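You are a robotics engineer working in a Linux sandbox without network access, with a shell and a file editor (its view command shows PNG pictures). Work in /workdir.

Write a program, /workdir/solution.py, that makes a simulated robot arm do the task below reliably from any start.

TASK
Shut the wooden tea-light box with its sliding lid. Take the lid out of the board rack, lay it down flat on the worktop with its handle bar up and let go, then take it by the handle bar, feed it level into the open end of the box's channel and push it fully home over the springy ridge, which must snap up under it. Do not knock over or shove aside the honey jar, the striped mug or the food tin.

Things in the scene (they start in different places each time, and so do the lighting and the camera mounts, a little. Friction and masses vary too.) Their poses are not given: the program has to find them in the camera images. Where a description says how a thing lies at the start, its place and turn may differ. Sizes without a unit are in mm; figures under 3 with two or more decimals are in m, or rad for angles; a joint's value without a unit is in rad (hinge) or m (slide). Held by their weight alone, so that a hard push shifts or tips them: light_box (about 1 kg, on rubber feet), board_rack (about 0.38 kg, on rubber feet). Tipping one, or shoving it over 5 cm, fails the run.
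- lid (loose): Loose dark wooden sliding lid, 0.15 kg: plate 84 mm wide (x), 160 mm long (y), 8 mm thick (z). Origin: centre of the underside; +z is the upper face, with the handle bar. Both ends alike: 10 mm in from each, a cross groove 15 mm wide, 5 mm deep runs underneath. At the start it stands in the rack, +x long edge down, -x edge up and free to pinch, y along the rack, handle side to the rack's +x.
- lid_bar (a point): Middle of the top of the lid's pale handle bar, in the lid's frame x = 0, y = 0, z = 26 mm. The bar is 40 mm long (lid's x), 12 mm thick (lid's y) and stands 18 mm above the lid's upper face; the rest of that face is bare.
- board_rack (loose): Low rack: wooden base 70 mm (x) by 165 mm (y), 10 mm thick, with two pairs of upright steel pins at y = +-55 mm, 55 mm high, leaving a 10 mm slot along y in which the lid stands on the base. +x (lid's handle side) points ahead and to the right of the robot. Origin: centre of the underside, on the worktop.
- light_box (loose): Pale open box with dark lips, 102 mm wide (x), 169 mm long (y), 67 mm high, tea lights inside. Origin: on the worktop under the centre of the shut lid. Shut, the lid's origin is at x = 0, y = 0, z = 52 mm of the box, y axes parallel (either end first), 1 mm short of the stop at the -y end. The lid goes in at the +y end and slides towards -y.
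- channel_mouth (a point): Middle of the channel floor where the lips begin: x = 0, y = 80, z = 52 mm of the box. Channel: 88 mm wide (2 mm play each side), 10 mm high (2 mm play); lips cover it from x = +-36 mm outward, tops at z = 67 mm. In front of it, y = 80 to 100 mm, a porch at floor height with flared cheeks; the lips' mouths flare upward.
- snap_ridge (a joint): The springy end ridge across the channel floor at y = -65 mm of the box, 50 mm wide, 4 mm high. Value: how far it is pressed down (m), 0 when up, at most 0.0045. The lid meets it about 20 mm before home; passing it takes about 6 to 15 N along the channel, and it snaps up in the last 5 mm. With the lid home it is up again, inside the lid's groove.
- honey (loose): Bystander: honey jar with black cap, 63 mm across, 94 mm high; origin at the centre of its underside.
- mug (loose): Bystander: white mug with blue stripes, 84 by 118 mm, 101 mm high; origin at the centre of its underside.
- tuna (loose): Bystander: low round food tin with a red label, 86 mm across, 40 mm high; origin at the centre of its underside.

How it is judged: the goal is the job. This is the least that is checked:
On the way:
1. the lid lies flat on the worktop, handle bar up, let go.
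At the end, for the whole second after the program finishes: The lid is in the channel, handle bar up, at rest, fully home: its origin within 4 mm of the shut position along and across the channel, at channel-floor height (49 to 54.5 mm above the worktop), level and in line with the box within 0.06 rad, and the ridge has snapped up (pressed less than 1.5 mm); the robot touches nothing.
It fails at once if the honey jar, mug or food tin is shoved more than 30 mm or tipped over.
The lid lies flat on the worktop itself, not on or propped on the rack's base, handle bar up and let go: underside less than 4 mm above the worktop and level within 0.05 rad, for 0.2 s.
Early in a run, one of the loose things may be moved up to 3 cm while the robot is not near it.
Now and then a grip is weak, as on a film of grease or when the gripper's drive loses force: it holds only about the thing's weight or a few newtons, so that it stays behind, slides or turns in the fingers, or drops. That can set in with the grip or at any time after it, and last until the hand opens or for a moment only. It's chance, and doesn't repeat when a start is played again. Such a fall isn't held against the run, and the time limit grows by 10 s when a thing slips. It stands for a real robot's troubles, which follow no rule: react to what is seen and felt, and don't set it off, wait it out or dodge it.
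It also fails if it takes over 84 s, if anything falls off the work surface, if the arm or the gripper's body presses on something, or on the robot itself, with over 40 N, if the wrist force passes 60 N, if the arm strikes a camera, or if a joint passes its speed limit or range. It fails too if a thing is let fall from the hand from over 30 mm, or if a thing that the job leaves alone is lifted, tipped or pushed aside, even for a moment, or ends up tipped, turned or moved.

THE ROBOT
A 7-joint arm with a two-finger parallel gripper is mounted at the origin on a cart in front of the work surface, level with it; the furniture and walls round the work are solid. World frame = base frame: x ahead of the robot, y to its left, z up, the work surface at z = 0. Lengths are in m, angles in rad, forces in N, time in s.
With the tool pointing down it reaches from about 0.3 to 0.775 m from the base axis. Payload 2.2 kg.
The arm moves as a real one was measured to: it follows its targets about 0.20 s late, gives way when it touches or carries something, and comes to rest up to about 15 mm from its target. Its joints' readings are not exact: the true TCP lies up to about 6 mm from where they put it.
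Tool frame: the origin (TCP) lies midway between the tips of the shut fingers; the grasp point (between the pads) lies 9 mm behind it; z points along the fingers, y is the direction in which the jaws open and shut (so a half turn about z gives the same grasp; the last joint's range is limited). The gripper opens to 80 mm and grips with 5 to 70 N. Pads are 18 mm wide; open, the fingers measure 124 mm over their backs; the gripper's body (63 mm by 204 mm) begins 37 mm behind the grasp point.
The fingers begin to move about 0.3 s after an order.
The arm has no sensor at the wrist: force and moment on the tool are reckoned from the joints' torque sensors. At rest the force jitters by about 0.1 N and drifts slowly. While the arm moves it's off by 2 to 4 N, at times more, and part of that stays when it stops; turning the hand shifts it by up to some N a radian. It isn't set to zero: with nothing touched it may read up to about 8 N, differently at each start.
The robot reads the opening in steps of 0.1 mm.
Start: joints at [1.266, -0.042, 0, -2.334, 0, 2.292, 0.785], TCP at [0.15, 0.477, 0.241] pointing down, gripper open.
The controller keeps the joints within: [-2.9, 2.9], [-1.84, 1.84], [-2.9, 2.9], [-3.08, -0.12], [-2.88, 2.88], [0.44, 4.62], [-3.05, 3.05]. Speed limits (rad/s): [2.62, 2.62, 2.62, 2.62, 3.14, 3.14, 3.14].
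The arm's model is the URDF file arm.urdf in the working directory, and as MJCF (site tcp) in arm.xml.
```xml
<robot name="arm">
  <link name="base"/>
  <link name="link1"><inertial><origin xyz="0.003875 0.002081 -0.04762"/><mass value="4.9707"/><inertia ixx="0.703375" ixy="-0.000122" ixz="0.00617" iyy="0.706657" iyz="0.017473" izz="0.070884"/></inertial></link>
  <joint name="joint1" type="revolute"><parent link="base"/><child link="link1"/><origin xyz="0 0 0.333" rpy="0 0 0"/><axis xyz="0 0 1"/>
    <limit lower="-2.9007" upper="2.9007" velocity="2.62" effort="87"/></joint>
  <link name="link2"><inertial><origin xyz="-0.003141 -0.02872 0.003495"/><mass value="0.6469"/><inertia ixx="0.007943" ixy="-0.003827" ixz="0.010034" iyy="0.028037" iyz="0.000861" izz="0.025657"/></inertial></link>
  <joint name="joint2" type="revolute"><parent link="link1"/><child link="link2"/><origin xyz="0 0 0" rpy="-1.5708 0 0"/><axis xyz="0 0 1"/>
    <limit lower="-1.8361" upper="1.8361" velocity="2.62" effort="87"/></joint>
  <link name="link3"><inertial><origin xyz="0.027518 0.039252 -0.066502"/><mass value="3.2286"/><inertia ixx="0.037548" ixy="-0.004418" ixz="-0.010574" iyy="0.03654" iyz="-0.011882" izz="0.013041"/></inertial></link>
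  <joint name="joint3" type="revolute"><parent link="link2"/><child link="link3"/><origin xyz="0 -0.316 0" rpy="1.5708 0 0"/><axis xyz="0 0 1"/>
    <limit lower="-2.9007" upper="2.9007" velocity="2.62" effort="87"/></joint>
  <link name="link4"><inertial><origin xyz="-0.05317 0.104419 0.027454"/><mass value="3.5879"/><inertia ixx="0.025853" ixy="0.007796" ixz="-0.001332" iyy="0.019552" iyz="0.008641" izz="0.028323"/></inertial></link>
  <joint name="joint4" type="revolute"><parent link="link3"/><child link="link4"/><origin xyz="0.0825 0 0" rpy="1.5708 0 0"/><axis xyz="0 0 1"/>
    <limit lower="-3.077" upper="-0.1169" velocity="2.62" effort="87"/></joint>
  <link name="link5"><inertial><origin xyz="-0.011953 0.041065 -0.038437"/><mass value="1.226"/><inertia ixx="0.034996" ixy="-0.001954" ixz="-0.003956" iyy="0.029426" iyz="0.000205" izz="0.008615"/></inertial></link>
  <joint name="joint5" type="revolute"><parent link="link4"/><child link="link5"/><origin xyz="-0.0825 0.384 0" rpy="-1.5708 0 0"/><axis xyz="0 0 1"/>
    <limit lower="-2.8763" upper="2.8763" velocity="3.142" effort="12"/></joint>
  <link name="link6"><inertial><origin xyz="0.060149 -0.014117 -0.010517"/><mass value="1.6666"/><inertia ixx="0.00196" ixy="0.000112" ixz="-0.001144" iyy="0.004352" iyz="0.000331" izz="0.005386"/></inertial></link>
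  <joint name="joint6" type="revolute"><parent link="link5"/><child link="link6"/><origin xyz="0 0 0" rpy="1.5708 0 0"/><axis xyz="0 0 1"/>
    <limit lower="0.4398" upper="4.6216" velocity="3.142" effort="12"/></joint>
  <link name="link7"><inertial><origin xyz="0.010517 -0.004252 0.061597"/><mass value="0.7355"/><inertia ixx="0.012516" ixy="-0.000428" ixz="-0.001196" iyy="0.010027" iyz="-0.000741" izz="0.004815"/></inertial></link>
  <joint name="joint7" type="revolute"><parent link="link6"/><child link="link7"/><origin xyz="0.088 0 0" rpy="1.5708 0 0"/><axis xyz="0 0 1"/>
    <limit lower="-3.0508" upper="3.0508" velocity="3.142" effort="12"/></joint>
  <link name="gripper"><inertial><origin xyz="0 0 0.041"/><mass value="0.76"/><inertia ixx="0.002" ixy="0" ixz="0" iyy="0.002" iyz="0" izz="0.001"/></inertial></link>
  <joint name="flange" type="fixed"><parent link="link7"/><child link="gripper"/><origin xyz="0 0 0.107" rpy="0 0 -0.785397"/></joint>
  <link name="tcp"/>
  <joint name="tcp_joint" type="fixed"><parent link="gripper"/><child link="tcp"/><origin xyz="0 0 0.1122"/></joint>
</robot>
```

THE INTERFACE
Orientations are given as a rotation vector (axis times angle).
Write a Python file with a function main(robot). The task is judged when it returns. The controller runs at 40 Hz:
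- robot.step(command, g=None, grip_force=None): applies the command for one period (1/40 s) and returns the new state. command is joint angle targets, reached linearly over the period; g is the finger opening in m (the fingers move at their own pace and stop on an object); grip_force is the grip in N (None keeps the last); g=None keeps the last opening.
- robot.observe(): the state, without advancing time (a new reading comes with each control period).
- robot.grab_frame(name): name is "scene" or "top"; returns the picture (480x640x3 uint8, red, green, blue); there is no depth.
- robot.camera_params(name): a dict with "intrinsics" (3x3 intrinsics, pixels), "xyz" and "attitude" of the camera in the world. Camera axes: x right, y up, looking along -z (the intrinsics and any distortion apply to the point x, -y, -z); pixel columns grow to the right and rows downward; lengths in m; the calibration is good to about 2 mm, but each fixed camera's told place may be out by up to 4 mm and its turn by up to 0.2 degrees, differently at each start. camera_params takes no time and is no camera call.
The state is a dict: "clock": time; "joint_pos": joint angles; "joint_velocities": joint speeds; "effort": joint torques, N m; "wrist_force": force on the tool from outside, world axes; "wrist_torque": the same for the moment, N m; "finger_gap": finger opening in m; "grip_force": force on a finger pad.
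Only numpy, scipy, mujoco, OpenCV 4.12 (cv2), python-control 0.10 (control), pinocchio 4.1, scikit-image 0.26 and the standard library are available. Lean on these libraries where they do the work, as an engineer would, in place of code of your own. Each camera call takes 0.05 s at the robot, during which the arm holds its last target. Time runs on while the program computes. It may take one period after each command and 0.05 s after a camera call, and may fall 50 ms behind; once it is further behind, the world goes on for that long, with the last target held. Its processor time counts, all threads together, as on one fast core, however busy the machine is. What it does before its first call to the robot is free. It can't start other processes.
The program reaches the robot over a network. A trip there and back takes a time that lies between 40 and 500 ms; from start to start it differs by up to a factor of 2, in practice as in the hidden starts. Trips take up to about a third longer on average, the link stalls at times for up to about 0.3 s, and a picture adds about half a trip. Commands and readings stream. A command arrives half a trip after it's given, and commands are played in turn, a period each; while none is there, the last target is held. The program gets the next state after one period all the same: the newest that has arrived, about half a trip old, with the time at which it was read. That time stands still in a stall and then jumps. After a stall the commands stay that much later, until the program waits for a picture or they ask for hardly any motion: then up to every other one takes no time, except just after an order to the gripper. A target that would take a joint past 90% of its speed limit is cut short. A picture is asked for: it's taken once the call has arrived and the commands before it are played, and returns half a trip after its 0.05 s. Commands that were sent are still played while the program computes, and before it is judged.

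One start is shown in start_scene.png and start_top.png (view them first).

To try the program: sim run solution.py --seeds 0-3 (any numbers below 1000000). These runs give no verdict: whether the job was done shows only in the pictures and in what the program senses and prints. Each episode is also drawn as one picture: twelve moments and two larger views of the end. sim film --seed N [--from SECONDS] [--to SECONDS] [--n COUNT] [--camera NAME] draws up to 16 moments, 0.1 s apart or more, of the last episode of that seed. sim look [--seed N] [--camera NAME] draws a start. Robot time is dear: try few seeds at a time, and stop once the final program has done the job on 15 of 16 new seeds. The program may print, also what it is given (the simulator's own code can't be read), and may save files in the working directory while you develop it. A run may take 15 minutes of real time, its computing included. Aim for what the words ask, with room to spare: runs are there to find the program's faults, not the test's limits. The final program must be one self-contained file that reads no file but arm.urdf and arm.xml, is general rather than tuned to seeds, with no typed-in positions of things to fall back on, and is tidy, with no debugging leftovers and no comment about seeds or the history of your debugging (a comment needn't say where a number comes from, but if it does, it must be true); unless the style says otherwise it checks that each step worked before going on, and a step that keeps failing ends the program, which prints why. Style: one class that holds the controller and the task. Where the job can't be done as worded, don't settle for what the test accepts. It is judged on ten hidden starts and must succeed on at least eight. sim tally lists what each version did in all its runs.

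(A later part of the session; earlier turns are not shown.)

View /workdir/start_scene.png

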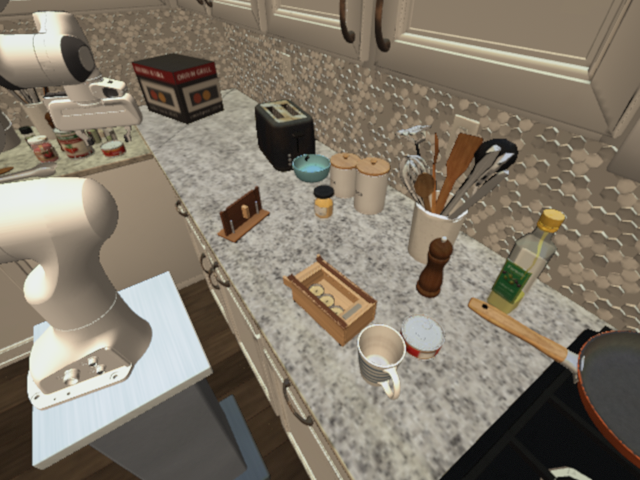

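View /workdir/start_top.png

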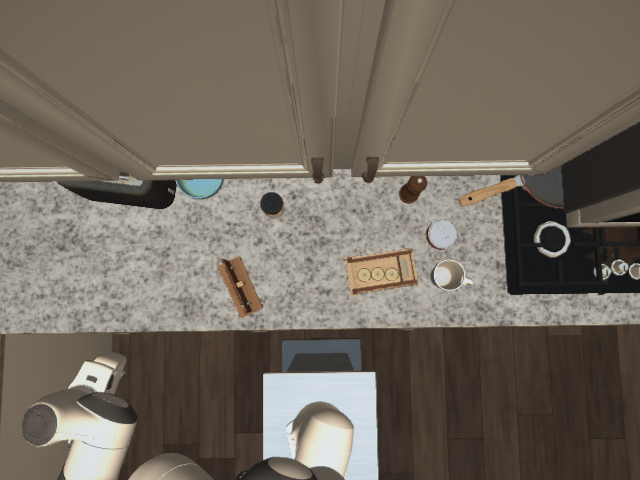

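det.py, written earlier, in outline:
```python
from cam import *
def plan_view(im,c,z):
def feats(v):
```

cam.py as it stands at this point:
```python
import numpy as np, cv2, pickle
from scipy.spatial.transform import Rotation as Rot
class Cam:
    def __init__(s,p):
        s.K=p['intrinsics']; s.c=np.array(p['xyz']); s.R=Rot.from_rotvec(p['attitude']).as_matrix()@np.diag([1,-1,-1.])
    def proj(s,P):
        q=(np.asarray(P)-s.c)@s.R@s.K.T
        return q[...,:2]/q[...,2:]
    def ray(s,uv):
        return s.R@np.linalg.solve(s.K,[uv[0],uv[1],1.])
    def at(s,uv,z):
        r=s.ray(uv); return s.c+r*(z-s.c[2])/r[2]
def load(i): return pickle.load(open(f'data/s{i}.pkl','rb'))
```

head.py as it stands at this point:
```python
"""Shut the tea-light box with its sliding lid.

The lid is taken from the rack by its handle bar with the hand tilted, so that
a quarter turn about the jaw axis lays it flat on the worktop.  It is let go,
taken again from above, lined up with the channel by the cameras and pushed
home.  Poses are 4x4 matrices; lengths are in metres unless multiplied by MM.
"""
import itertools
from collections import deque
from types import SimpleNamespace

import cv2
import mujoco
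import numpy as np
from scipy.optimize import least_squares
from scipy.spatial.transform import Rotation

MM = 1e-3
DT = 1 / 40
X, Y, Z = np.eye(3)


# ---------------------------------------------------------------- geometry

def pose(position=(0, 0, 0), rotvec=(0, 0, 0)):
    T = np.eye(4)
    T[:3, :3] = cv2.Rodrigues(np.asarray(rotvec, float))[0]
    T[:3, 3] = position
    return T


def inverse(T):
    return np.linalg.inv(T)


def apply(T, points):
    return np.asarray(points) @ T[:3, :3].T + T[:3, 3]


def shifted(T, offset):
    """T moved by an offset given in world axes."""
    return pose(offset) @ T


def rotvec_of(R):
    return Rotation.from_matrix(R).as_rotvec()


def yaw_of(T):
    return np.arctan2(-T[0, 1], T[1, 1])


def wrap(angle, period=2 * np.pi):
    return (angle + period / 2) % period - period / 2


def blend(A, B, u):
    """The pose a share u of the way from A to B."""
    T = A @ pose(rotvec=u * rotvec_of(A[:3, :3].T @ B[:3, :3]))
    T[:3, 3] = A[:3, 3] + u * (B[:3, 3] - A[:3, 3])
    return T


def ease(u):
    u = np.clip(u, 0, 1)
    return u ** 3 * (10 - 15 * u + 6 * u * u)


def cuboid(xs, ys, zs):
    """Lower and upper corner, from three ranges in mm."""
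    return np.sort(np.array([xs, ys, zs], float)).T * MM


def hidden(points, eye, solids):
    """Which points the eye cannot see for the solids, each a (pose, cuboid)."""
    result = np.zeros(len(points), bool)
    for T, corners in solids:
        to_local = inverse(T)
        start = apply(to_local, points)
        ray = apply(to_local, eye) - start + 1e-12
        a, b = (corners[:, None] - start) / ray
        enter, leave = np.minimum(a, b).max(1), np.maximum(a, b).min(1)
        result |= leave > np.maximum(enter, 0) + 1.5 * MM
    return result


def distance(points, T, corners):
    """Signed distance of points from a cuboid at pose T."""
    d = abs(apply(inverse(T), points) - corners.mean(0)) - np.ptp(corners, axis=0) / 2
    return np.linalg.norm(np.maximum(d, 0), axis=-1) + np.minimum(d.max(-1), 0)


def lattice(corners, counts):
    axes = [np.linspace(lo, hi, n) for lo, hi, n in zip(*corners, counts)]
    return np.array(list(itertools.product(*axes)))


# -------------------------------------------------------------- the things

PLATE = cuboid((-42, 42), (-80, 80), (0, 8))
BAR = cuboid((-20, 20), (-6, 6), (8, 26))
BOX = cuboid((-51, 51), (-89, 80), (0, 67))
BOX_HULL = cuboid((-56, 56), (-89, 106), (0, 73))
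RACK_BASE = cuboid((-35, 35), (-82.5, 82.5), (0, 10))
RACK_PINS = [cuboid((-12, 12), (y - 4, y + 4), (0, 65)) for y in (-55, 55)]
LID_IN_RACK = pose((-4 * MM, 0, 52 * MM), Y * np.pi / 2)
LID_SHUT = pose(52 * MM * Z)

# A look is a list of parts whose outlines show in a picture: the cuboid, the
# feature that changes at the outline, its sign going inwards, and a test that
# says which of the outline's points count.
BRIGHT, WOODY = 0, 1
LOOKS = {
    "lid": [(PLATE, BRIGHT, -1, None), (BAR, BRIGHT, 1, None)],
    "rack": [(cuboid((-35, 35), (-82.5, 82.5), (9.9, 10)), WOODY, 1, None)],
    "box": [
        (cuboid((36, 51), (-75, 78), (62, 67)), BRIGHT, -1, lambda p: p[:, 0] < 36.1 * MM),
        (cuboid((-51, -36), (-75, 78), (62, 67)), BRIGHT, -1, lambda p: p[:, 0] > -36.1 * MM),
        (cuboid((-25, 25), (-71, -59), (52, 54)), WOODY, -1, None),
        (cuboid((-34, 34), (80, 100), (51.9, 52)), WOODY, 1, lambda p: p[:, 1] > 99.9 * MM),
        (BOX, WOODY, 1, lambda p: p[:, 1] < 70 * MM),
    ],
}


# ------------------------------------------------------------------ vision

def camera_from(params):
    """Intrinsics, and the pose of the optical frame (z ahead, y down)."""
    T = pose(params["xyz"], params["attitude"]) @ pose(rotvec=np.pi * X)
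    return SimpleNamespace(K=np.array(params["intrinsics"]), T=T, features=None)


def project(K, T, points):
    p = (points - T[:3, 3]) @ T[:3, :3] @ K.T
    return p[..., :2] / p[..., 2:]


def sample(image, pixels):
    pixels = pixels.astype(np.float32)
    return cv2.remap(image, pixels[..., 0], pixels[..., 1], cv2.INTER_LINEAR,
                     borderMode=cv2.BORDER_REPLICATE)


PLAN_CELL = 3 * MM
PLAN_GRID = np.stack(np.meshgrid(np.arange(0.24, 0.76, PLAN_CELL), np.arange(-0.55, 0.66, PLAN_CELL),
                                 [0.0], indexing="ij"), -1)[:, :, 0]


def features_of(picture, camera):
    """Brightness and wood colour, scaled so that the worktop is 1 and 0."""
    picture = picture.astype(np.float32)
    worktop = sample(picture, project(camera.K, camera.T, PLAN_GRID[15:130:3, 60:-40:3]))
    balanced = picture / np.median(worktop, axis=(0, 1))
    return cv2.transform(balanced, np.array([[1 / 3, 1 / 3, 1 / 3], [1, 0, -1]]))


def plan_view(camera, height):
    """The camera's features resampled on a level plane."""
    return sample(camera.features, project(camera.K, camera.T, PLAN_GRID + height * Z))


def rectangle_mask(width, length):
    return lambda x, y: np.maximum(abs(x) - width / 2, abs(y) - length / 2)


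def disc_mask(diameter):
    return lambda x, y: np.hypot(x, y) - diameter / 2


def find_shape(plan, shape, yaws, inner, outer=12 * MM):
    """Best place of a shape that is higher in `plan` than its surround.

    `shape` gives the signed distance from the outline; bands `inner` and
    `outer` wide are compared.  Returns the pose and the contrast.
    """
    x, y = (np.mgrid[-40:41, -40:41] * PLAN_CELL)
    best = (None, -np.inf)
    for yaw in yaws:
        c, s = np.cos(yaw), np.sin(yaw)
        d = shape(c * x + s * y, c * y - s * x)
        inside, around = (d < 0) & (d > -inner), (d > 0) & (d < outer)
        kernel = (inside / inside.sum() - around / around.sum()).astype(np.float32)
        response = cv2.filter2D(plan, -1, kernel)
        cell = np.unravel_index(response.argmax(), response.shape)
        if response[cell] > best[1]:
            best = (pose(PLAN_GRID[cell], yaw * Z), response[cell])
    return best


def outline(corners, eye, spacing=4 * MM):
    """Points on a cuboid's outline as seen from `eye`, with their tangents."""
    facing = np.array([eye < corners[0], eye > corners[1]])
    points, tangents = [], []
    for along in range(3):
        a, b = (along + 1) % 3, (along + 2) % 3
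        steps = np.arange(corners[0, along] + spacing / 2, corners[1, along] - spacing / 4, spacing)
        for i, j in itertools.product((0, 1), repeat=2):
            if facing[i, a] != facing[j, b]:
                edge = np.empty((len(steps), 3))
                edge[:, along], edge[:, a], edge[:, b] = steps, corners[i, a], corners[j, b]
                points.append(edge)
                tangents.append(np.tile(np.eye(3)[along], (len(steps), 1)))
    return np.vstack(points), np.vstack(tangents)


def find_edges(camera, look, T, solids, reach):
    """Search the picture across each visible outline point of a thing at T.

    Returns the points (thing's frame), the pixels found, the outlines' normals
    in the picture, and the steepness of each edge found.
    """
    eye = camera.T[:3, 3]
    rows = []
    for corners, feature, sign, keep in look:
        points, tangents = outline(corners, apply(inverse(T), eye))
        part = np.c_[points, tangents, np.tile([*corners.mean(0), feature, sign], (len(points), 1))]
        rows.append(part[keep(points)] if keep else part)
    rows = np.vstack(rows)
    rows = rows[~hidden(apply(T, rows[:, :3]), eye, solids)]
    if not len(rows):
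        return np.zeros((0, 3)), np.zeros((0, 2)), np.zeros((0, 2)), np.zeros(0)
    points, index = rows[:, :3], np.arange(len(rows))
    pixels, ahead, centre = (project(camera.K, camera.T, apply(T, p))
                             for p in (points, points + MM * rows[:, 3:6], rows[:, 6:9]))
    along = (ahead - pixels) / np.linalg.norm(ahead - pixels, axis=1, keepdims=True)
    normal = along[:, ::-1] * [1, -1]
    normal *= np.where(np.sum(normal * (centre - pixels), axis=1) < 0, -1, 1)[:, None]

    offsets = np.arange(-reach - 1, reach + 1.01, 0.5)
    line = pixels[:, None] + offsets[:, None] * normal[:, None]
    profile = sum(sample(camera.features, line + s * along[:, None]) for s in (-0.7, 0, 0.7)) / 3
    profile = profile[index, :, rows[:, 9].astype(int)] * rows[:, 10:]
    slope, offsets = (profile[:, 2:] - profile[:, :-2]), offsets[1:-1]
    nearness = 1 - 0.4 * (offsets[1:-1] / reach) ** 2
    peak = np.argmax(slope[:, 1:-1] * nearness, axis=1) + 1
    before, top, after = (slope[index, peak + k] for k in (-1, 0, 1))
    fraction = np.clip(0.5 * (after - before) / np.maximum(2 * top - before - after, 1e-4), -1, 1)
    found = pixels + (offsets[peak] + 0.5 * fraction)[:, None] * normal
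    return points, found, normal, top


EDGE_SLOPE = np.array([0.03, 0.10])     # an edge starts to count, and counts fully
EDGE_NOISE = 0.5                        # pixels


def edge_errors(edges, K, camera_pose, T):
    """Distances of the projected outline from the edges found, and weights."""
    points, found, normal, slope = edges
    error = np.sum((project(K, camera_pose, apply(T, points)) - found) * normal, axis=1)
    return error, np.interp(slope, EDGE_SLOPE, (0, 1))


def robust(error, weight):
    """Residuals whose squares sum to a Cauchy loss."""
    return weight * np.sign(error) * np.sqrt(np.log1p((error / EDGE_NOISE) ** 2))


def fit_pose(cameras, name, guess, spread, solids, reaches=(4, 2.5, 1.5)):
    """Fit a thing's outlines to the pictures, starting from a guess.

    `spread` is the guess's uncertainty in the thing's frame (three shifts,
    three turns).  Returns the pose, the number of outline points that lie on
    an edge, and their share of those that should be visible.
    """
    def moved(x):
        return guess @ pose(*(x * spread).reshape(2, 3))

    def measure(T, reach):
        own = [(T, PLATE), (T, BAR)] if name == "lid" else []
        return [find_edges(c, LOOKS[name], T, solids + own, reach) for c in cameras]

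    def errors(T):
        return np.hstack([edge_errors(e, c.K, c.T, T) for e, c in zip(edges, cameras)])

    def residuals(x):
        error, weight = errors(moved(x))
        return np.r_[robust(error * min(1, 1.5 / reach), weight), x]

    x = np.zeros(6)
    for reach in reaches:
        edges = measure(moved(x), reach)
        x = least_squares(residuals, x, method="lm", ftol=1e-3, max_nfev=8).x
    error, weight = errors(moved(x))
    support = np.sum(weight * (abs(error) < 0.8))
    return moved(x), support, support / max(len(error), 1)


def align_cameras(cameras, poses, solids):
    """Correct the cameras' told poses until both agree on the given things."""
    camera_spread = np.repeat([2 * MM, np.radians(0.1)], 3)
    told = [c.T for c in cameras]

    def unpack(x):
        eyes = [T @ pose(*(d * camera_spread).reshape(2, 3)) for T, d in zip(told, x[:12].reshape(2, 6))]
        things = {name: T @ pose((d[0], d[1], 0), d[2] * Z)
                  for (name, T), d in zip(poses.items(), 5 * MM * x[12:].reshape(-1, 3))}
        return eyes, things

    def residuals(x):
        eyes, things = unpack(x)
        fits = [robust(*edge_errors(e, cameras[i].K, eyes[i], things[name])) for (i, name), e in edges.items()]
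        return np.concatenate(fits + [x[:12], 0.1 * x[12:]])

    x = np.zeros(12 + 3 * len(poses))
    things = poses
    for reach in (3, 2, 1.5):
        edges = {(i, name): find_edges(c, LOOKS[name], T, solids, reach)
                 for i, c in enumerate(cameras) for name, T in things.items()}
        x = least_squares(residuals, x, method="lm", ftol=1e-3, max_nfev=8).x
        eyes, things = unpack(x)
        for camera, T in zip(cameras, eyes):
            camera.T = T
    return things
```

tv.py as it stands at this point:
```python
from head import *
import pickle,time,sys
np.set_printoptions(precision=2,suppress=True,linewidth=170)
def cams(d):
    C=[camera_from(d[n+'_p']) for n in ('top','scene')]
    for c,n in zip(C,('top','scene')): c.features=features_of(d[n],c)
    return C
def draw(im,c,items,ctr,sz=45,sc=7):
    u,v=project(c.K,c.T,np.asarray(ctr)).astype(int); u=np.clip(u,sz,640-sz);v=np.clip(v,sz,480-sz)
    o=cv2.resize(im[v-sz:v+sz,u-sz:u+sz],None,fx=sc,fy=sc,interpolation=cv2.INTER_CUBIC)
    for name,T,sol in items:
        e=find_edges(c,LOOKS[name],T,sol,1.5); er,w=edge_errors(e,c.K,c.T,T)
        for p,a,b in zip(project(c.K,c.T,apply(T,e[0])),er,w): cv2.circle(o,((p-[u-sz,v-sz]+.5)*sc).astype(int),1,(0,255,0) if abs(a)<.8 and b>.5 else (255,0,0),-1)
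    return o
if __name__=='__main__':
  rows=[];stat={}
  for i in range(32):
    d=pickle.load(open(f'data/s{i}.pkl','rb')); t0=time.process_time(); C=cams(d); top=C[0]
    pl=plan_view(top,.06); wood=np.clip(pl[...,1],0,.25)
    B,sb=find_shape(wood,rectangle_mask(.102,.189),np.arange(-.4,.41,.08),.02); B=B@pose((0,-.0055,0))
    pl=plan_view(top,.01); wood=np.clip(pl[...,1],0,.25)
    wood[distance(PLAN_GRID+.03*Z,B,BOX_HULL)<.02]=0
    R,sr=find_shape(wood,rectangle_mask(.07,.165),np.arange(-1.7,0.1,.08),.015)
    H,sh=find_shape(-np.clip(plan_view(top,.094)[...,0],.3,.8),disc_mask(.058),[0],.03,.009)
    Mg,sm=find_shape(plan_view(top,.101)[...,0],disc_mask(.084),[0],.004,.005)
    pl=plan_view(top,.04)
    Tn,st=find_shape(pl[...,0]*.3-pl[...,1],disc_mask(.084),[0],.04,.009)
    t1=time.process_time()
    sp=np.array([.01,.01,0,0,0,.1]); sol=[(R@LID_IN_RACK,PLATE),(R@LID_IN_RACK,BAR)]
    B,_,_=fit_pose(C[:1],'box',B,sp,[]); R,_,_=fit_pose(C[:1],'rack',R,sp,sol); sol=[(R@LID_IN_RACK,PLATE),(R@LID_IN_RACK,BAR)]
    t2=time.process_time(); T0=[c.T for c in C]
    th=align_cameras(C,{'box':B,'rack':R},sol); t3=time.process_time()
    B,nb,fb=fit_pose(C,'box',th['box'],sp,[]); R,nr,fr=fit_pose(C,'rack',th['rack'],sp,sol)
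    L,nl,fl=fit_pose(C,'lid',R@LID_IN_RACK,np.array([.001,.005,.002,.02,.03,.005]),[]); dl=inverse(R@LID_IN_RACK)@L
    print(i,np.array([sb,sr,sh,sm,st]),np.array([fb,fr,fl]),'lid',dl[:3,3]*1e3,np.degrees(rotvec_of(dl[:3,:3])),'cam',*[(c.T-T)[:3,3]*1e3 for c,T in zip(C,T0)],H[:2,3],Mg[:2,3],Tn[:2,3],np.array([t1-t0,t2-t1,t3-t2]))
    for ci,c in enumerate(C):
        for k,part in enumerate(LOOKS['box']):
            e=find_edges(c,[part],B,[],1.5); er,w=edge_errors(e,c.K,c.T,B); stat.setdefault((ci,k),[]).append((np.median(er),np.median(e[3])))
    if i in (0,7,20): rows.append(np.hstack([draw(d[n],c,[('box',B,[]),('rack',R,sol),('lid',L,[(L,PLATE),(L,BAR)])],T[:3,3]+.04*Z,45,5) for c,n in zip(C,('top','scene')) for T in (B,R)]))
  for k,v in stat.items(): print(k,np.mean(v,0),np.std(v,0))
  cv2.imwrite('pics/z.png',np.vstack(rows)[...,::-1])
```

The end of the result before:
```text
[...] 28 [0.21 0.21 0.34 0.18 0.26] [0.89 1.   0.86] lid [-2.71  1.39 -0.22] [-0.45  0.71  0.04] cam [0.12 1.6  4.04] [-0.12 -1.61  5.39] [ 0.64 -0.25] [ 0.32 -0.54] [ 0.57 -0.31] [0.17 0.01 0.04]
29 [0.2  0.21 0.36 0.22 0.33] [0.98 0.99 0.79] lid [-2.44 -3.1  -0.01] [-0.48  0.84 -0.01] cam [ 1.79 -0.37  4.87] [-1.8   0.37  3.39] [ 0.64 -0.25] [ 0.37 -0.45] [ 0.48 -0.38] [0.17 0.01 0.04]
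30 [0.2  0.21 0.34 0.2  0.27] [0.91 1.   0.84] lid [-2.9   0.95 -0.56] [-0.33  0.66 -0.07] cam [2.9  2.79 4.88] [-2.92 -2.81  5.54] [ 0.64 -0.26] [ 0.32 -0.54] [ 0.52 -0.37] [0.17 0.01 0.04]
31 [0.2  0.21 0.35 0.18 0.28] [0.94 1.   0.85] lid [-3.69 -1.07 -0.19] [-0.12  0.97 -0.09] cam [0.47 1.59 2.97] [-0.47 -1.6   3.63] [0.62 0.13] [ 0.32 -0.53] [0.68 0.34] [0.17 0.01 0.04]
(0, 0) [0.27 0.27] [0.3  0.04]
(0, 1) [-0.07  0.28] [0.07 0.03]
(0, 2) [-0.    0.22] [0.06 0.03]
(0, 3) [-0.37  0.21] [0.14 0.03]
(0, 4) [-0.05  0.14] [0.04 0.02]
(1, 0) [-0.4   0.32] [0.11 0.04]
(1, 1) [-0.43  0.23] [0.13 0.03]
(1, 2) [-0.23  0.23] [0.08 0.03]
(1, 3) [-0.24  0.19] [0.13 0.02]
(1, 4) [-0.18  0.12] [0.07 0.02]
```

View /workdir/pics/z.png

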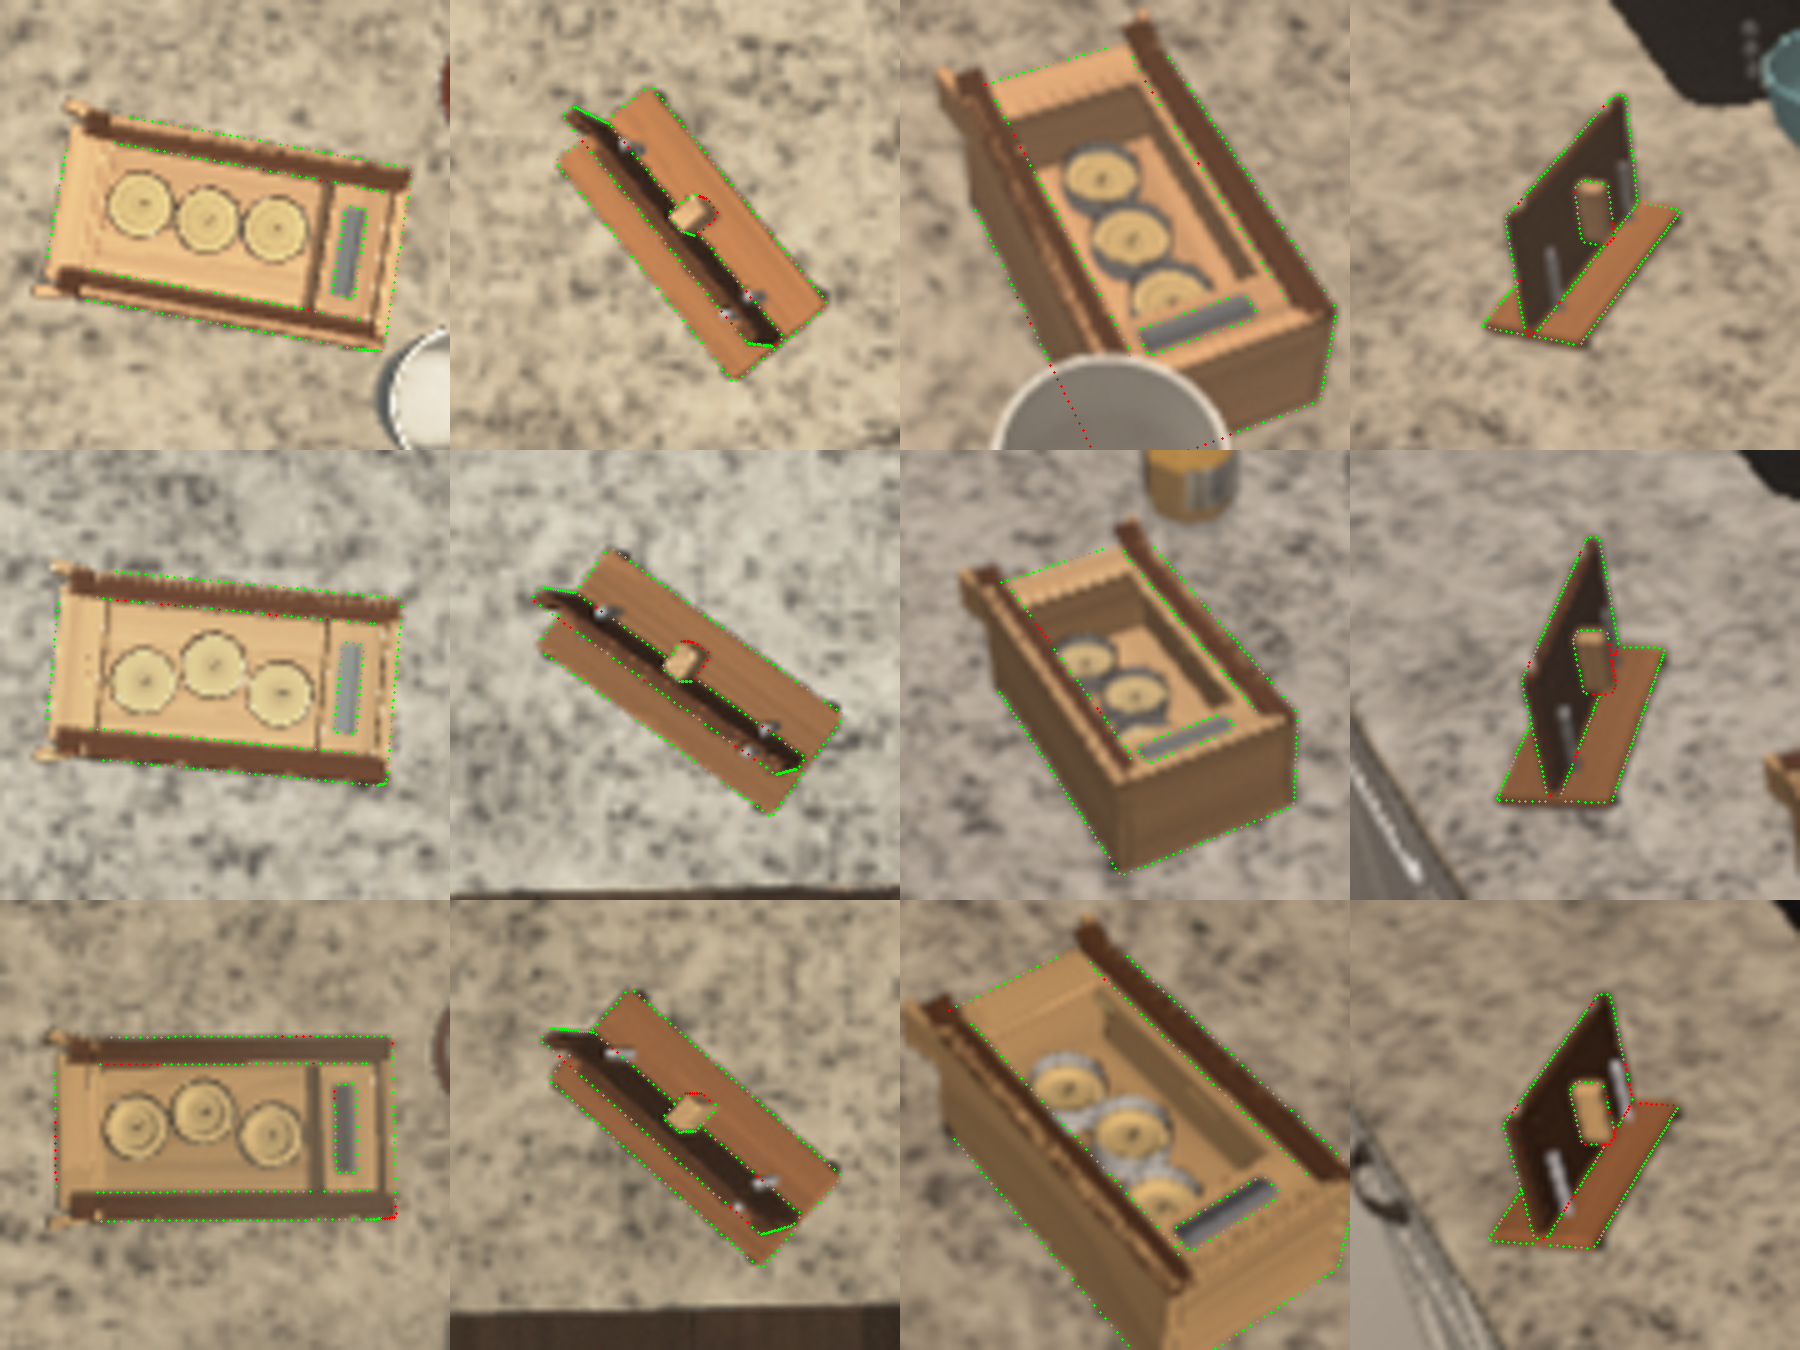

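```bash
cd /workdir; cat > tb.py <<'E'
from tv import *
from det import rough; from cam import Cam
sp=np.array([.01,.01,0,0,0,.1]); cs=np.repeat([2*MM,np.radians(.1)],3)
parts=[(n,k) for n in LOOKS for k in range(len(LOOKS[n]))]; NG=4+2*len(parts)
S=np.zeros((NG,NG)); b=np.zeros(NG); keep=[]
for i in range(32):
    d=pickle.load(open(f'data/s{i}.pkl','rb')); C=cams(d); T0=[c.T for c in C]; top=C[0]
    wood=np.clip(plan_view(top,.06)[...,1],0,.25); B,sb=find_shape(wood,rectangle_mask(.102,.189),np.arange(-.4,.41,.08),.02); B=B@pose((0,-.0055,0))
    wood=np.clip(plan_view(top,.01)[...,1],0,.25); wood[distance(PLAN_GRID+.03*Z,B,BOX_HULL)<.02]=0
    R,sr=find_shape(wood,rectangle_mask(.07,.165),np.arange(-1.7,0.1,.08),.015); sol=[(R@LID_IN_RACK,PLATE),(R@LID_IN_RACK,BAR)]
    B,_,_=fit_pose(C[:1],'box',B,sp,[]); R,_,_=fit_pose(C[:1],'rack',R,sp,sol); th=align_cameras(C,{'box':B,'rack':R},sol)
    L,nl,fl=fit_pose(C,'lid',th['rack']@LID_IN_RACK,np.array([.001,.005,.002,.02,.03,.005]),[]); th['lid']=L; sol=[(L,PLATE),(L,BAR)]
    E={}
    for ci,c in enumerate(C):
        for pi,(n,k) in enumerate(parts):
            e=find_edges(c,[LOOKS[n][k]],th[n],sol,1.5); er,w=edge_errors(e,c.K,c.T,th[n]); E[ci,pi]=(e,w*(abs(er-np.median(er))<.7))
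    def res(x):
        g=x[:NG]; y=x[NG:]; eyes=[T@pose(*(dd*cs).reshape(2,3)) for T,dd in zip(T0,y[:12].reshape(2,6))]
        t={'box':th['box']@pose((*y[12:14]*MM,0),y[14]*.01*Z),'rack':th['rack']@pose((*y[15:17]*MM,0),y[17]*.01*Z)}
        t['lid']=t['rack']@LID_IN_RACK@pose((0,y[18]*3*MM,y[19]*.5*MM),(y[20]*.005,y[21]*.01,0)); o=[y[:12],y[18:]]
        for (ci,pi),(e,w) in E.items():
            K=C[ci].K.copy(); K[:2,2]+=g[2*ci:2*ci+2]
            o.append(w*(edge_errors(e,K,eyes[ci],t[parts[pi][0]])[0]+g[4+ci*len(parts)+pi])/.5)
        return np.concatenate(o)
    x=np.zeros(NG+22); r=res(x); J=np.array([(res(x+1e-3*v)-r)/1e-3 for v in np.eye(len(x))]).T
    Jg,Jy=J[:,:NG],J[:,NG:]; Pj=lambda A:A-Jy@np.linalg.lstsq(Jy,A,rcond=None)[0]
    keep.append((Pj(Jg),Pj(r)))
A=np.vstack([k[0] for k in keep]); r=np.concatenate([k[1] for k in keep])
g=-np.linalg.solve(A.T@A+np.eye(NG),A.T@r); print(parts); print(g[:4],g[4:].reshape(2,-1),np.sqrt(np.diag(np.linalg.inv(A.T@A+np.eye(NG)))),r.std(),(r+A@g).std())
d=pickle.load(open('data/s0.pkl','rb')); print(d['top'][285,335:352],d['scene'][205,252:268])
E
python tb.py
```

```text
[('lid', 0), ('lid', 1), ('rack', 0), ('box', 0), ('box', 1), ('box', 2), ('box', 3), ('box', 4)]
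[-0.51 -1.64  1.38  0.63] [[ 0.1   0.8   0.11 -0.32  0.05  0.02  0.61  0.05]
 [ 0.39  0.2  -0.24  0.2   0.35  0.25  0.63  0.44]] [0.23 0.26 0.21 0.14 0.01 0.02 0.01 0.02 0.02 0.02 0.03 0.01 0.01 0.02 0.01 0.02 0.02 0.02 0.03 0.01] 0.6237198353236617 0.45165936093762055
[[209 191 160]
 [202 183 153]
 [201 185 155]
 [206 189 160]
 [208 190 160]
 [209 192 160]
 [214 197 166]
 [214 196 166]
 [211 194 163]
 [207 188 159]
 [199 181 151]
 [191 174 144]
 [195 178 148]
 [200 182 153]
 [196 180 152]
 [197 181 152]
 [203 185 156]] [[179 147 118]
 [172 124  89]
 [167 111  73]
 [142  95  62]
 [ 82  60  45]
 [ 66  52  42]
 [ 66  53  42]
 [ 67  53  42]
 [ 66  51  40]
 [ 67  53  43]
 [ 81  73  67]
 [100  94  90]
 [130 100  84]
 [165 109  72]
 [176 116  75]
 [176 117  75]]
```

```bash
cd /workdir; for g in 1.5 2.2; do sed "s/    picture = picture.astype(np.float32)/    picture = picture.astype(np.float32) ** $g/" head.py > headg.py; sed 's/from head import/from headg import/' tv.py > tvg.py; sed 's/from tv import/from tvg import/' tb.py > tbg.py; python tbg.py | sed -n 2,3p | cut -c1-150; done; rm headg.py tvg.py tbg.py
```

```text
[-0.58 -1.75  1.39  0.41] [[ 0.05  0.91  0.11 -0.48 -0.01 -0.    0.64 -0.01]
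 [ 0.26  0.34 -0.22  0.1   0.24  0.19  0.68  0.29]] [0.23 0.26 0.21 0.14 0.01 0.02 0.01 0.02 0.02 0.02 0.03 0.01 0.01 0.02 0.01 0.02 0.02 0.02 0.03 0.
[-0.51 -1.78  1.27  0.1 ] [[-0.01  1.04  0.11 -0.63 -0.1  -0.04  0.68 -0.08]
 [ 0.09  0.5  -0.13  0.    0.09  0.1   0.73  0.08]] [0.23 0.26 0.21 0.14 0.01 0.02 0.01 0.02 0.02 0.02 0.03 0.01 0.01 0.02 0.01 0.02 0.02 0.02 0.03 0.
```

```bash
cd /workdir; python - <<'E'
s=open('head.py').read()
s=s.replace('''# A look is a list of parts whose outlines show in a picture: the cuboid, the
# feature that changes at the outline, its sign going inwards, and a test that
# says which of the outline's points count.
''','''# A look is a list of parts whose outlines show in a picture: the cuboid, the
# feature that changes at the outline, its sign going inwards, and a test on the
# outline's points and the eye that says which of the points count.
''')
a=s.index('LOOKS = {'); b=s.index('# ------------------------------------------------------------------ vision')
s=s[:a]+'''LOOKS = {
    "lid": [(PLATE, BRIGHT, -1, None), (BAR, BRIGHT, 1, None)],
    "rack": [(cuboid((-35, 35), (-82.5, 82.5), (9.9, 10)), WOODY, 1, None)],
    "box": [
        # Seen steeply, the far lip runs into the shaded wall below it.
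        (cuboid((36, 51), (-75, 78), (62, 67)), BRIGHT, -1,
         lambda p, eye: (p[:, 0] < 36.1 * MM) & (-eye[0] > 0.25 * eye[2])),
        (cuboid((-51, -36), (-75, 78), (62, 67)), BRIGHT, -1, lambda p, eye: p[:, 0] > -36.1 * MM),
        (cuboid((-25, 25), (-71, -59), (52, 54)), WOODY, -1, None),     # ridge
        (BOX, WOODY, 1, lambda p, eye: p[:, 1] < 70 * MM),
    ],
}


'''+s[b:]
s=s.replace("keep(points)] if","keep(points, own_eye)] if").replace("outline(corners, apply(inverse(T), eye))","outline(corners, own_eye)").replace("    rows = []\n","    own_eye = apply(inverse(T), eye)\n    rows = []\n")
s=s.replace('''    """Brightness and wood colour, scaled so that the worktop is 1 and 0."""
    picture = picture.astype(np.float32)
''','''    """Brightness and wood colour in linear light; the worktop's are 1 and 0."""
    picture = cv2.LUT(picture, np.arange(256, dtype=np.float32) ** 2.2)
''')
s=s.replace('''    slope, offsets = (profile[:, 2:] - profile[:, :-2]), offsets[1:-1]
    nearness = 1 - 0.4 * (offsets[1:-1] / reach) ** 2
    peak = np.argmax(slope[:, 1:-1] * nearness, axis=1) + 1
''','''    slope = profile[:, 2:] - profile[:, :-2]
    # Speckles in the worktop have edges too, but are not as dark as dark wood.
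    dark_part = (rows[:, 9:10] == BRIGHT) & (rows[:, 10:] < 0)
    likeness = np.where(dark_part, np.interp(-profile[:, 4:], (0.3, 0.5), (1, 0)), 1)
    strength = slope[:, 1:-1] * likeness
    best = np.argmax(strength * (1 - 0.4 * (offsets[2:-2] / reach) ** 2), axis=1)
    peak, offsets = best + 1, offsets[1:-1]
''').replace("return points, found, normal, top","return points, found, normal, strength[index, best]")
s=s.replace("np.array([0.03, 0.10])     #","np.array([0.03, 0.12])     #").replace("[2 * MM, np.radians(0.1)]","[2.5 * MM, np.radians(0.15)]")
a=s.index('def rectangle_mask'); b=s.index('def outline(')
s=s[:a]+'''def find_rectangle(plan, width, length, yaws, inner):
    """Best place of a rectangle that is higher in `plan` than its surround.

    A band `inner` wide inside the outline is compared with one outside it.
    Returns the pose and the contrast.
    """
    x, y = np.mgrid[-42:43, -42:43] * PLAN_CELL
    best = (None, -np.inf)
    for yaw in yaws:
        c, s = np.cos(yaw), np.sin(yaw)
        d = np.maximum(abs(c * x + s * y) - width / 2, abs(c * y - s * x) - length / 2)
        inside, around = (d < 0) & (d > -inner), (d > 0) & (d < 12 * MM)
        kernel = (inside / inside.sum() - around / around.sum()).astype(np.float32)
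        response = cv2.filter2D(plan, -1, kernel, borderType=cv2.BORDER_REPLICATE)
        cell = np.unravel_index(response.argmax(), response.shape)
        if response[cell] > best[1]:
            best = (pose(PLAN_GRID[cell], yaw * Z), response[cell])
    return best


def roundness(plan, diameter):
    """For each cell, how well the edges round it follow a circle (up to 1)."""
    gx, gy = (cv2.Sobel(plan, -1, *order, scale=1 / 8) for order in ((0, 1), (1, 0)))
    energy = np.sum(gx * gx + gy * gy, axis=2) + 0.004
    x, y = np.mgrid[-20:21, -20:21] * PLAN_CELL
    ring = np.exp(-((np.hypot(x, y) - diameter / 2) / PLAN_CELL) ** 2)
    phase = ring / ring.sum() * np.exp(2j * np.arctan2(y, x))
    return (cv2.filter2D(np.sum(gx * gx - gy * gy, axis=2) / energy, -1, phase.real)
            + cv2.filter2D(np.sum(2 * gx * gy, axis=2) / energy, -1, phase.imag))


def peak_of(response):
    cell = np.unravel_index(response.argmax(), response.shape)
    return PLAN_GRID[cell], response[cell]


'''+s[b:]
open('head.py','w').write(s)
t=open('tv.py').read()
a=t.index("    pl=plan_view(top,.06)"); b=t.index("    t1=time")
t=t[:a]+'''    wood=np.clip(plan_view(top,.06)[...,1],0,.3)/.3
    B,sb=find_rectangle(wood,.102,.189,np.arange(-.8,.81,.08),.02); B=B@pose((0,-.0055,0))
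    wood=np.clip(plan_view(top,.01)[...,1],0,.3)/.3
    wood[distance(PLAN_GRID+.03*Z,B,BOX_HULL)<.02]=0
    R,sr=find_rectangle(wood,.07,.165,np.arange(-1.7,0.1,.08),.015)
    pl=plan_view(top,.094); blk=cv2.blur(((pl[...,0]<.3)&(pl[...,1]<.4*pl[...,0])).astype(np.float32),(11,11))
    H,sh=peak_of(roundness(pl,.06)*blk); H=pose(H)
    rr=roundness(plan_view(top,.101),.082); Mg,sm=peak_of(rr); rr[np.linalg.norm(PLAN_GRID-Mg,axis=2)<.06]=0; Tn,st=peak_of(rr); rr[np.linalg.norm(PLAN_GRID-Tn,axis=2)<.06]=0; st=np.array([st,rr.max()]); Mg=pose(Mg);Tn=pose(Tn)
'''+t[b:]
t=t.replace("sm,st])","sm,*st])")
open('tv.py','w').write(t)
E
python tv.py
```

```text
0 [0.75 0.84 0.77 0.71 0.67 0.48] [0.85 0.97 0.85] lid [-0.52 -0.93  0.17] [-0.02  0.31  0.16] cam [ 0.34 -0.41  6.35] [-0.32  0.4  -2.27] [0.63 0.15] [ 0.52 -0.35] [ 0.35 -0.32] [0.23 0.01 0.04]
1 [0.7  0.87 0.79 0.69 0.67 0.5 ] [0.98 0.99 0.83] lid [-2.25 -2.77 -0.15] [-0.01  0.31  0.05] cam [ 0.61 -0.85  1.79] [-0.63  0.87  0.76] [0.62 0.16] [ 0.56 -0.3 ] [ 0.42 -0.35] [0.22 0.01 0.04]
2 [0.74 0.84 0.75 0.71 0.66 0.46] [0.87 0.97 0.81] lid [-0.34 -0.82  0.68] [-0.08  0.1   0.1 ] cam [-1.23  0.28  3.62] [ 1.25 -0.29  1.02] [0.6  0.19] [ 0.44 -0.34] [ 0.55 -0.32] [0.22 0.01 0.04]
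3 [0.79 0.85 0.75 0.74 0.69 0.48] [0.87 0.99 0.84] lid [0.09 2.57 0.11] [-0.08 -0.1   0.05] cam [-0.32  0.89  3.23] [ 0.32 -0.92  1.03] [0.63 0.14] [ 0.55 -0.38] [ 0.34 -0.33] [0.23 0.01 0.04]
4 [0.77 0.85 0.66 0.69 0.66 0.51] [0.93 0.99 0.84] lid [-0.94 -2.29  0.18] [-0.05 -0.   -0.03] cam [-0.48 -1.19  0.32] [ 0.49  1.21 -2.76] [0.65 0.17] [ 0.36 -0.36] [ 0.55 -0.33] [0.23 0.01 0.04]
5 [0.73 0.84 0.78 0.69 0.67 0.46] [0.92 1.   0.82] lid [-1.4   2.27  0.02] [-0.26  0.62 -0.03] cam [1.08 0.59 0.01] [-1.05 -0.59 -2.01] [0.63 0.17] [ 0.41 -0.36] [ 0.5  -0.29] [0.23 0.01 0.03]
6 [0.71 0.76 0.74 0.71 0.67 0.44] [0.93 1.   0.84] lid [-1.5   3.14 -0.03] [-0.16  0.01  0.  ] cam [-0.08  0.61  0.51] [ 0.09 -0.63 -3.17] [0.62 0.1 ] [ 0.41 -0.35] [ 0.56 -0.32] [0.23 0.01 0.04]
7 [0.79 0.87 0.78 0.73 0.67 0.43] [0.96 1.   0.75] lid [-0.9   1.22  0.14] [0.04 0.44 0.18] cam [ 0.12  0.4  -1.44] [-0.11 -0.4   0.01] [0.62 0.14] [ 0.41 -0.35] [ 0.53 -0.3 ] [0.23 0.01 0.03]
8 [0.74 0.83 0.78 0.7  0.65 0.45] [0.95 0.99 0.83] lid [-1.34  1.25  0.03] [-0.02  0.16  0.14] cam [ 0.05  0.43 -2.44] [-0.06 -0.43 -0.12] [0.59 0.1 ] [ 0.51 -0.34] [ 0.37 -0.36] [0.23 0.01 0.04]
9 [0.74 0.85 0.78 0.71 0.71 0.49] [0.78 0.99 0.8 ] lid [-1.94 -1.74  0.32] [-0.01  0.43 -0.03] cam [-0.38  0.89  0.18] [ 0.42 -0.9  -0.16] [0.65 0.18] [ 0.5  -0.36] [ 0.45 -0.24] [0.23 0.01 0.04]
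10 [0.69 0.83 0.78 0.73 0.71 0.48] [0.96 0.99 0.85] lid [-1.63 -2.21  0.03] [-0.05  0.21  0.04] cam [-0.5   0.07  0.8 ] [ 0.5  -0.08 -1.34] [0.63 0.14] [ 0.41 -0.34] [ 0.56 -0.31] [0.23 0.01 0.03]
11 [0.75 0.79 0.7  0.68 0.64 0.46] [0.98 1.   0.8 ] lid [-0.78  2.25  0.02] [0.01 0.46 0.06] cam [ 0.68 -0.25  2.96] [-0.68  0.24 -0.35] [0.59 0.1 ] [ 0.51 -0.35] [ 0.36 -0.36] [0.24 0.01 0.03]
12 [0.65 0.83 0.75 0.74 0.68 0.52] [0.84 0.99 0.82] lid [-1.25 -1.8  -0.05] [ 0.    0.46 -0.  ] cam [-0.64 -1.1  -1.71] [0.64 1.11 0.51] [0.65 0.17] [ 0.42 -0.33] [ 0.52 -0.31] [0.23 0.01 0.04]
13 [0.79 0.88 0.79 0.7  0.67 0.53] [0.91 0.99 0.81] lid [-1.93  2.87  0.08] [-0.08  0.31  0.07] cam [-1.2  -0.25 -0.07] [ 1.22  0.25 -0.06] [0.65 0.18] [ 0.39 -0.34] [ 0.53 -0.34] [0.23 0.01 0.04]
14 [0.66 0.83 0.76 0.72 0.71 0.46] [0.94 0.99 0.83] lid [-1.14  4.9   0.1 ] [-0.08  0.3   0.03] cam [-0.66 -0.6   2.27] [0.65 0.6  0.85] [0.64 0.15] [ 0.56 -0.35] [ 0.34 -0.35] [0.23 0.01 0.03]
15 [0.71 0.86 0.72 0.73 0.72 0.46] [0.88 1.   0.76] lid [-2.38  0.23  0.28] [0.06 0.56 0.07] cam [-0.86 -0.23 -1.12] [0.87 0.24 0.7 ] [0.61 0.15] [ 0.39 -0.31] [ 0.55 -0.35] [0.23 0.01 0.04]
16 [0.77 0.86 0.77 0.7  0.65 0.45] [0.89 1.   0.77] lid [-1.35 -1.2  -0.05] [-0.19  0.39  0.05] cam [ 0.81  1.33 -1.98] [-0.82 -1.35  1.3 ] [0.62 0.13] [ 0.38 -0.3 ] [ 0.55 -0.32] [0.23 0.01 0.04]
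17 [0.72 0.83 0.78 0.68 0.6  0.44] [0.9  0.98 0.78] lid [-1.92 -3.91  0.26] [-0.15  0.41 -0.04] cam [ 0.77  0.11 -1.49] [-0.78 -0.11  0.6 ] [0.63 0.14] [ 0.54 -0.33] [ 0.45 -0.31] [0.23 0.01 0.04]
18 [0.74 0.86 0.77 0.72 0.71 0.47] [0.74 1.   0.81] lid [-0.68  1.33  0.32] [0.11 0.34 0.07] cam [ 0.36 -1.93  7.06] [-0.35  1.94  1.33] [0.63 0.15] [ 0.35 -0.35] [ 0.55 -0.32] [0.22 0.01 0.04]
19 [0.76 0.85 0.76 0.72 0.67 0.46] [0.95 1.   0.84] lid [-2.03  1.67  0.27] [-0.28  0.22  0.06] cam [ 0.07 -0.3   1.83] [-0.04  0.3   0.68] [0.59 0.13] [ 0.54 -0.32] [ 0.44 -0.31] [0.23 0.01 0.03]
20 [0.63 0.84 0.79 0.66 0.65 0.45] [0.93 0.96 0.76] lid [-2.03  0.17 -0.3 ] [-0.32  0.22 -0.01] cam [-0.69  0.58 -1.67] [ 0.69 -0.61 -0.6 ] [0.64 0.12] [ 0.51 -0.37] [ 0.35 -0.38] [0.23 0.01 0.05]
21 [0.7  0.82 0.74 0.75 0.69 0.46] [0.91 0.99 0.81] lid [-3.12  3.14  0.11] [0.   0.27 0.18] cam [-1.18 -0.6  -2.62] [ 1.2   0.61 -3.85] [0.62 0.14] [ 0.36 -0.31] [ 0.49 -0.3 ] [0.23 0.01 0.04]
22 [0.71 0.81 0.74 0.67 0.67 0.49] [0.87 0.98 0.82] lid [-1.3  -0.45  0.14] [-0.14  0.54  0.  ] cam [ 0.45  1.5  -1.95] [-0.43 -1.52  0.84] [0.62 0.08] [ 0.42 -0.32] [ 0.52 -0.36] [0.23 0.01 0.04]
23 [0.72 0.84 0.8  0.72 0.61 0.45] [0.88 0.99 0.8 ] lid [-0.49  0.73  1.08] [0.09 0.31 0.14] cam [-0.07 -0.32  3.91] [0.08 0.29 0.53] [0.64 0.13] [ 0.54 -0.35] [ 0.41 -0.44] [0.23 0.01 0.04]
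24 [0.72 0.69 0.77 0.77 0.7  0.45] [0.9  1.   0.81] lid [-1.58 -0.69 -0.19] [-0.05  0.04  0.  ] cam [-0.16 -0.62 -2.81] [ 0.17  0.62 -0.33] [0.63 0.16] [ 0.4  -0.38] [ 0.53 -0.32] [0.22 0.01 0.04]
25 [0.69 0.86 0.78 0.71 0.69 0.48] [0.99 1.   0.82] lid [-1.65 -2.4  -0.34] [-0.08  0.17  0.01] cam [-0.1  -0.52 -0.06] [0.08 0.52 4.8 ] [0.62 0.12] [ 0.39 -0.35] [ 0.51 -0.35] [0.22 0.01 0.04]
26 [0.67 0.8  0.76 0.73 0.68 0.47] [0.97 0.99 0.81] lid [-1.48 -0.48  0.53] [-0.19  0.25 -0.01] cam [ 0.35 -0.69 -0.06] [-0.34  0.7   1.21] [0.64 0.16] [ 0.52 -0.39] [ 0.36 -0.44] [0.21 0.01 0.03]
27 [0.82 0.85 0.75 0.68 0.68 0.46] [0.94 1.   0.81] lid [-1.04  3.04 -0.35] [-0.05  0.11  0.11] cam [-0.72  0.83  0.75] [ 0.74 -0.84  0.21] [0.62 0.05] [ 0.54 -0.32] [ 0.44 -0.33] [0.23 0.01 0.04]
28 [0.74 0.78 0.73 0.75 0.69 0.49] [0.86 1.   0.84] lid [-1.04  0.91 -0.02] [-0.26  0.05  0.12] cam [-0.8   0.06  0.26] [ 0.81 -0.06  1.44] [0.63 0.1 ] [ 0.42 -0.31] [ 0.56 -0.29] [0.23 0.01 0.04]
29 [0.68 0.79 0.77 0.69 0.66 0.5 ] [0.97 0.97 0.78] lid [-1.33 -3.16  0.36] [-0.18  0.04  0.  ] cam [ 0.39 -1.27  3.58] [-0.41  1.28  0.5 ] [0.62 0.13] [ 0.37 -0.45] [ 0.47 -0.35] [0.23 0.01 0.04]
30 [0.79 0.8  0.76 0.73 0.69 0.45] [0.9  0.99 0.82] lid [-2.    0.9  -0.43] [-0.08  0.43 -0.04] cam [2.   1.   0.68] [-2.01 -1.02  1.55] [0.63 0.09] [ 0.51 -0.35] [ 0.39 -0.31] [0.23 0.01 0.04]
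31 [0.74 0.83 0.76 0.7  0.68 0.49] [0.88 1.   0.81] lid [-2.29 -1.05 -0.06] [0.05 0.44 0.02] cam [-0.27  0.47  0.67] [ 0.29 -0.46 -0.93] [0.62 0.13] [ 0.42 -0.33] [ 0.56 -0.32] [0.22 0.01 0.03]
(0, 0) [nan nan] [nan nan]
(0, 1) [-0.01  0.45] [0.08 0.07]
(0, 2) [0.03 0.47] [0.06 0.08]
(0, 3) [0.01 0.21] [0.12 0.07]
(1, 0) [-0.06  0.48] [0.08 0.08]
(1, 1) [-0.1   0.35] [0.06 0.05]
(1, 2) [-0.09  0.48] [0.06 0.08]
(1, 3) [-0.01  0.14] [0.04 0.04]
numpy/_core/fromnumeric.py:3860: RuntimeWarning: Mean of empty slice.
  return _methods._mean(a, axis=axis, dtype=dtype,
numpy/_core/_methods.py:144: RuntimeWarning: invalid value encountered in scalar divide
  ret = ret.dtype.type(ret / rcount)
```

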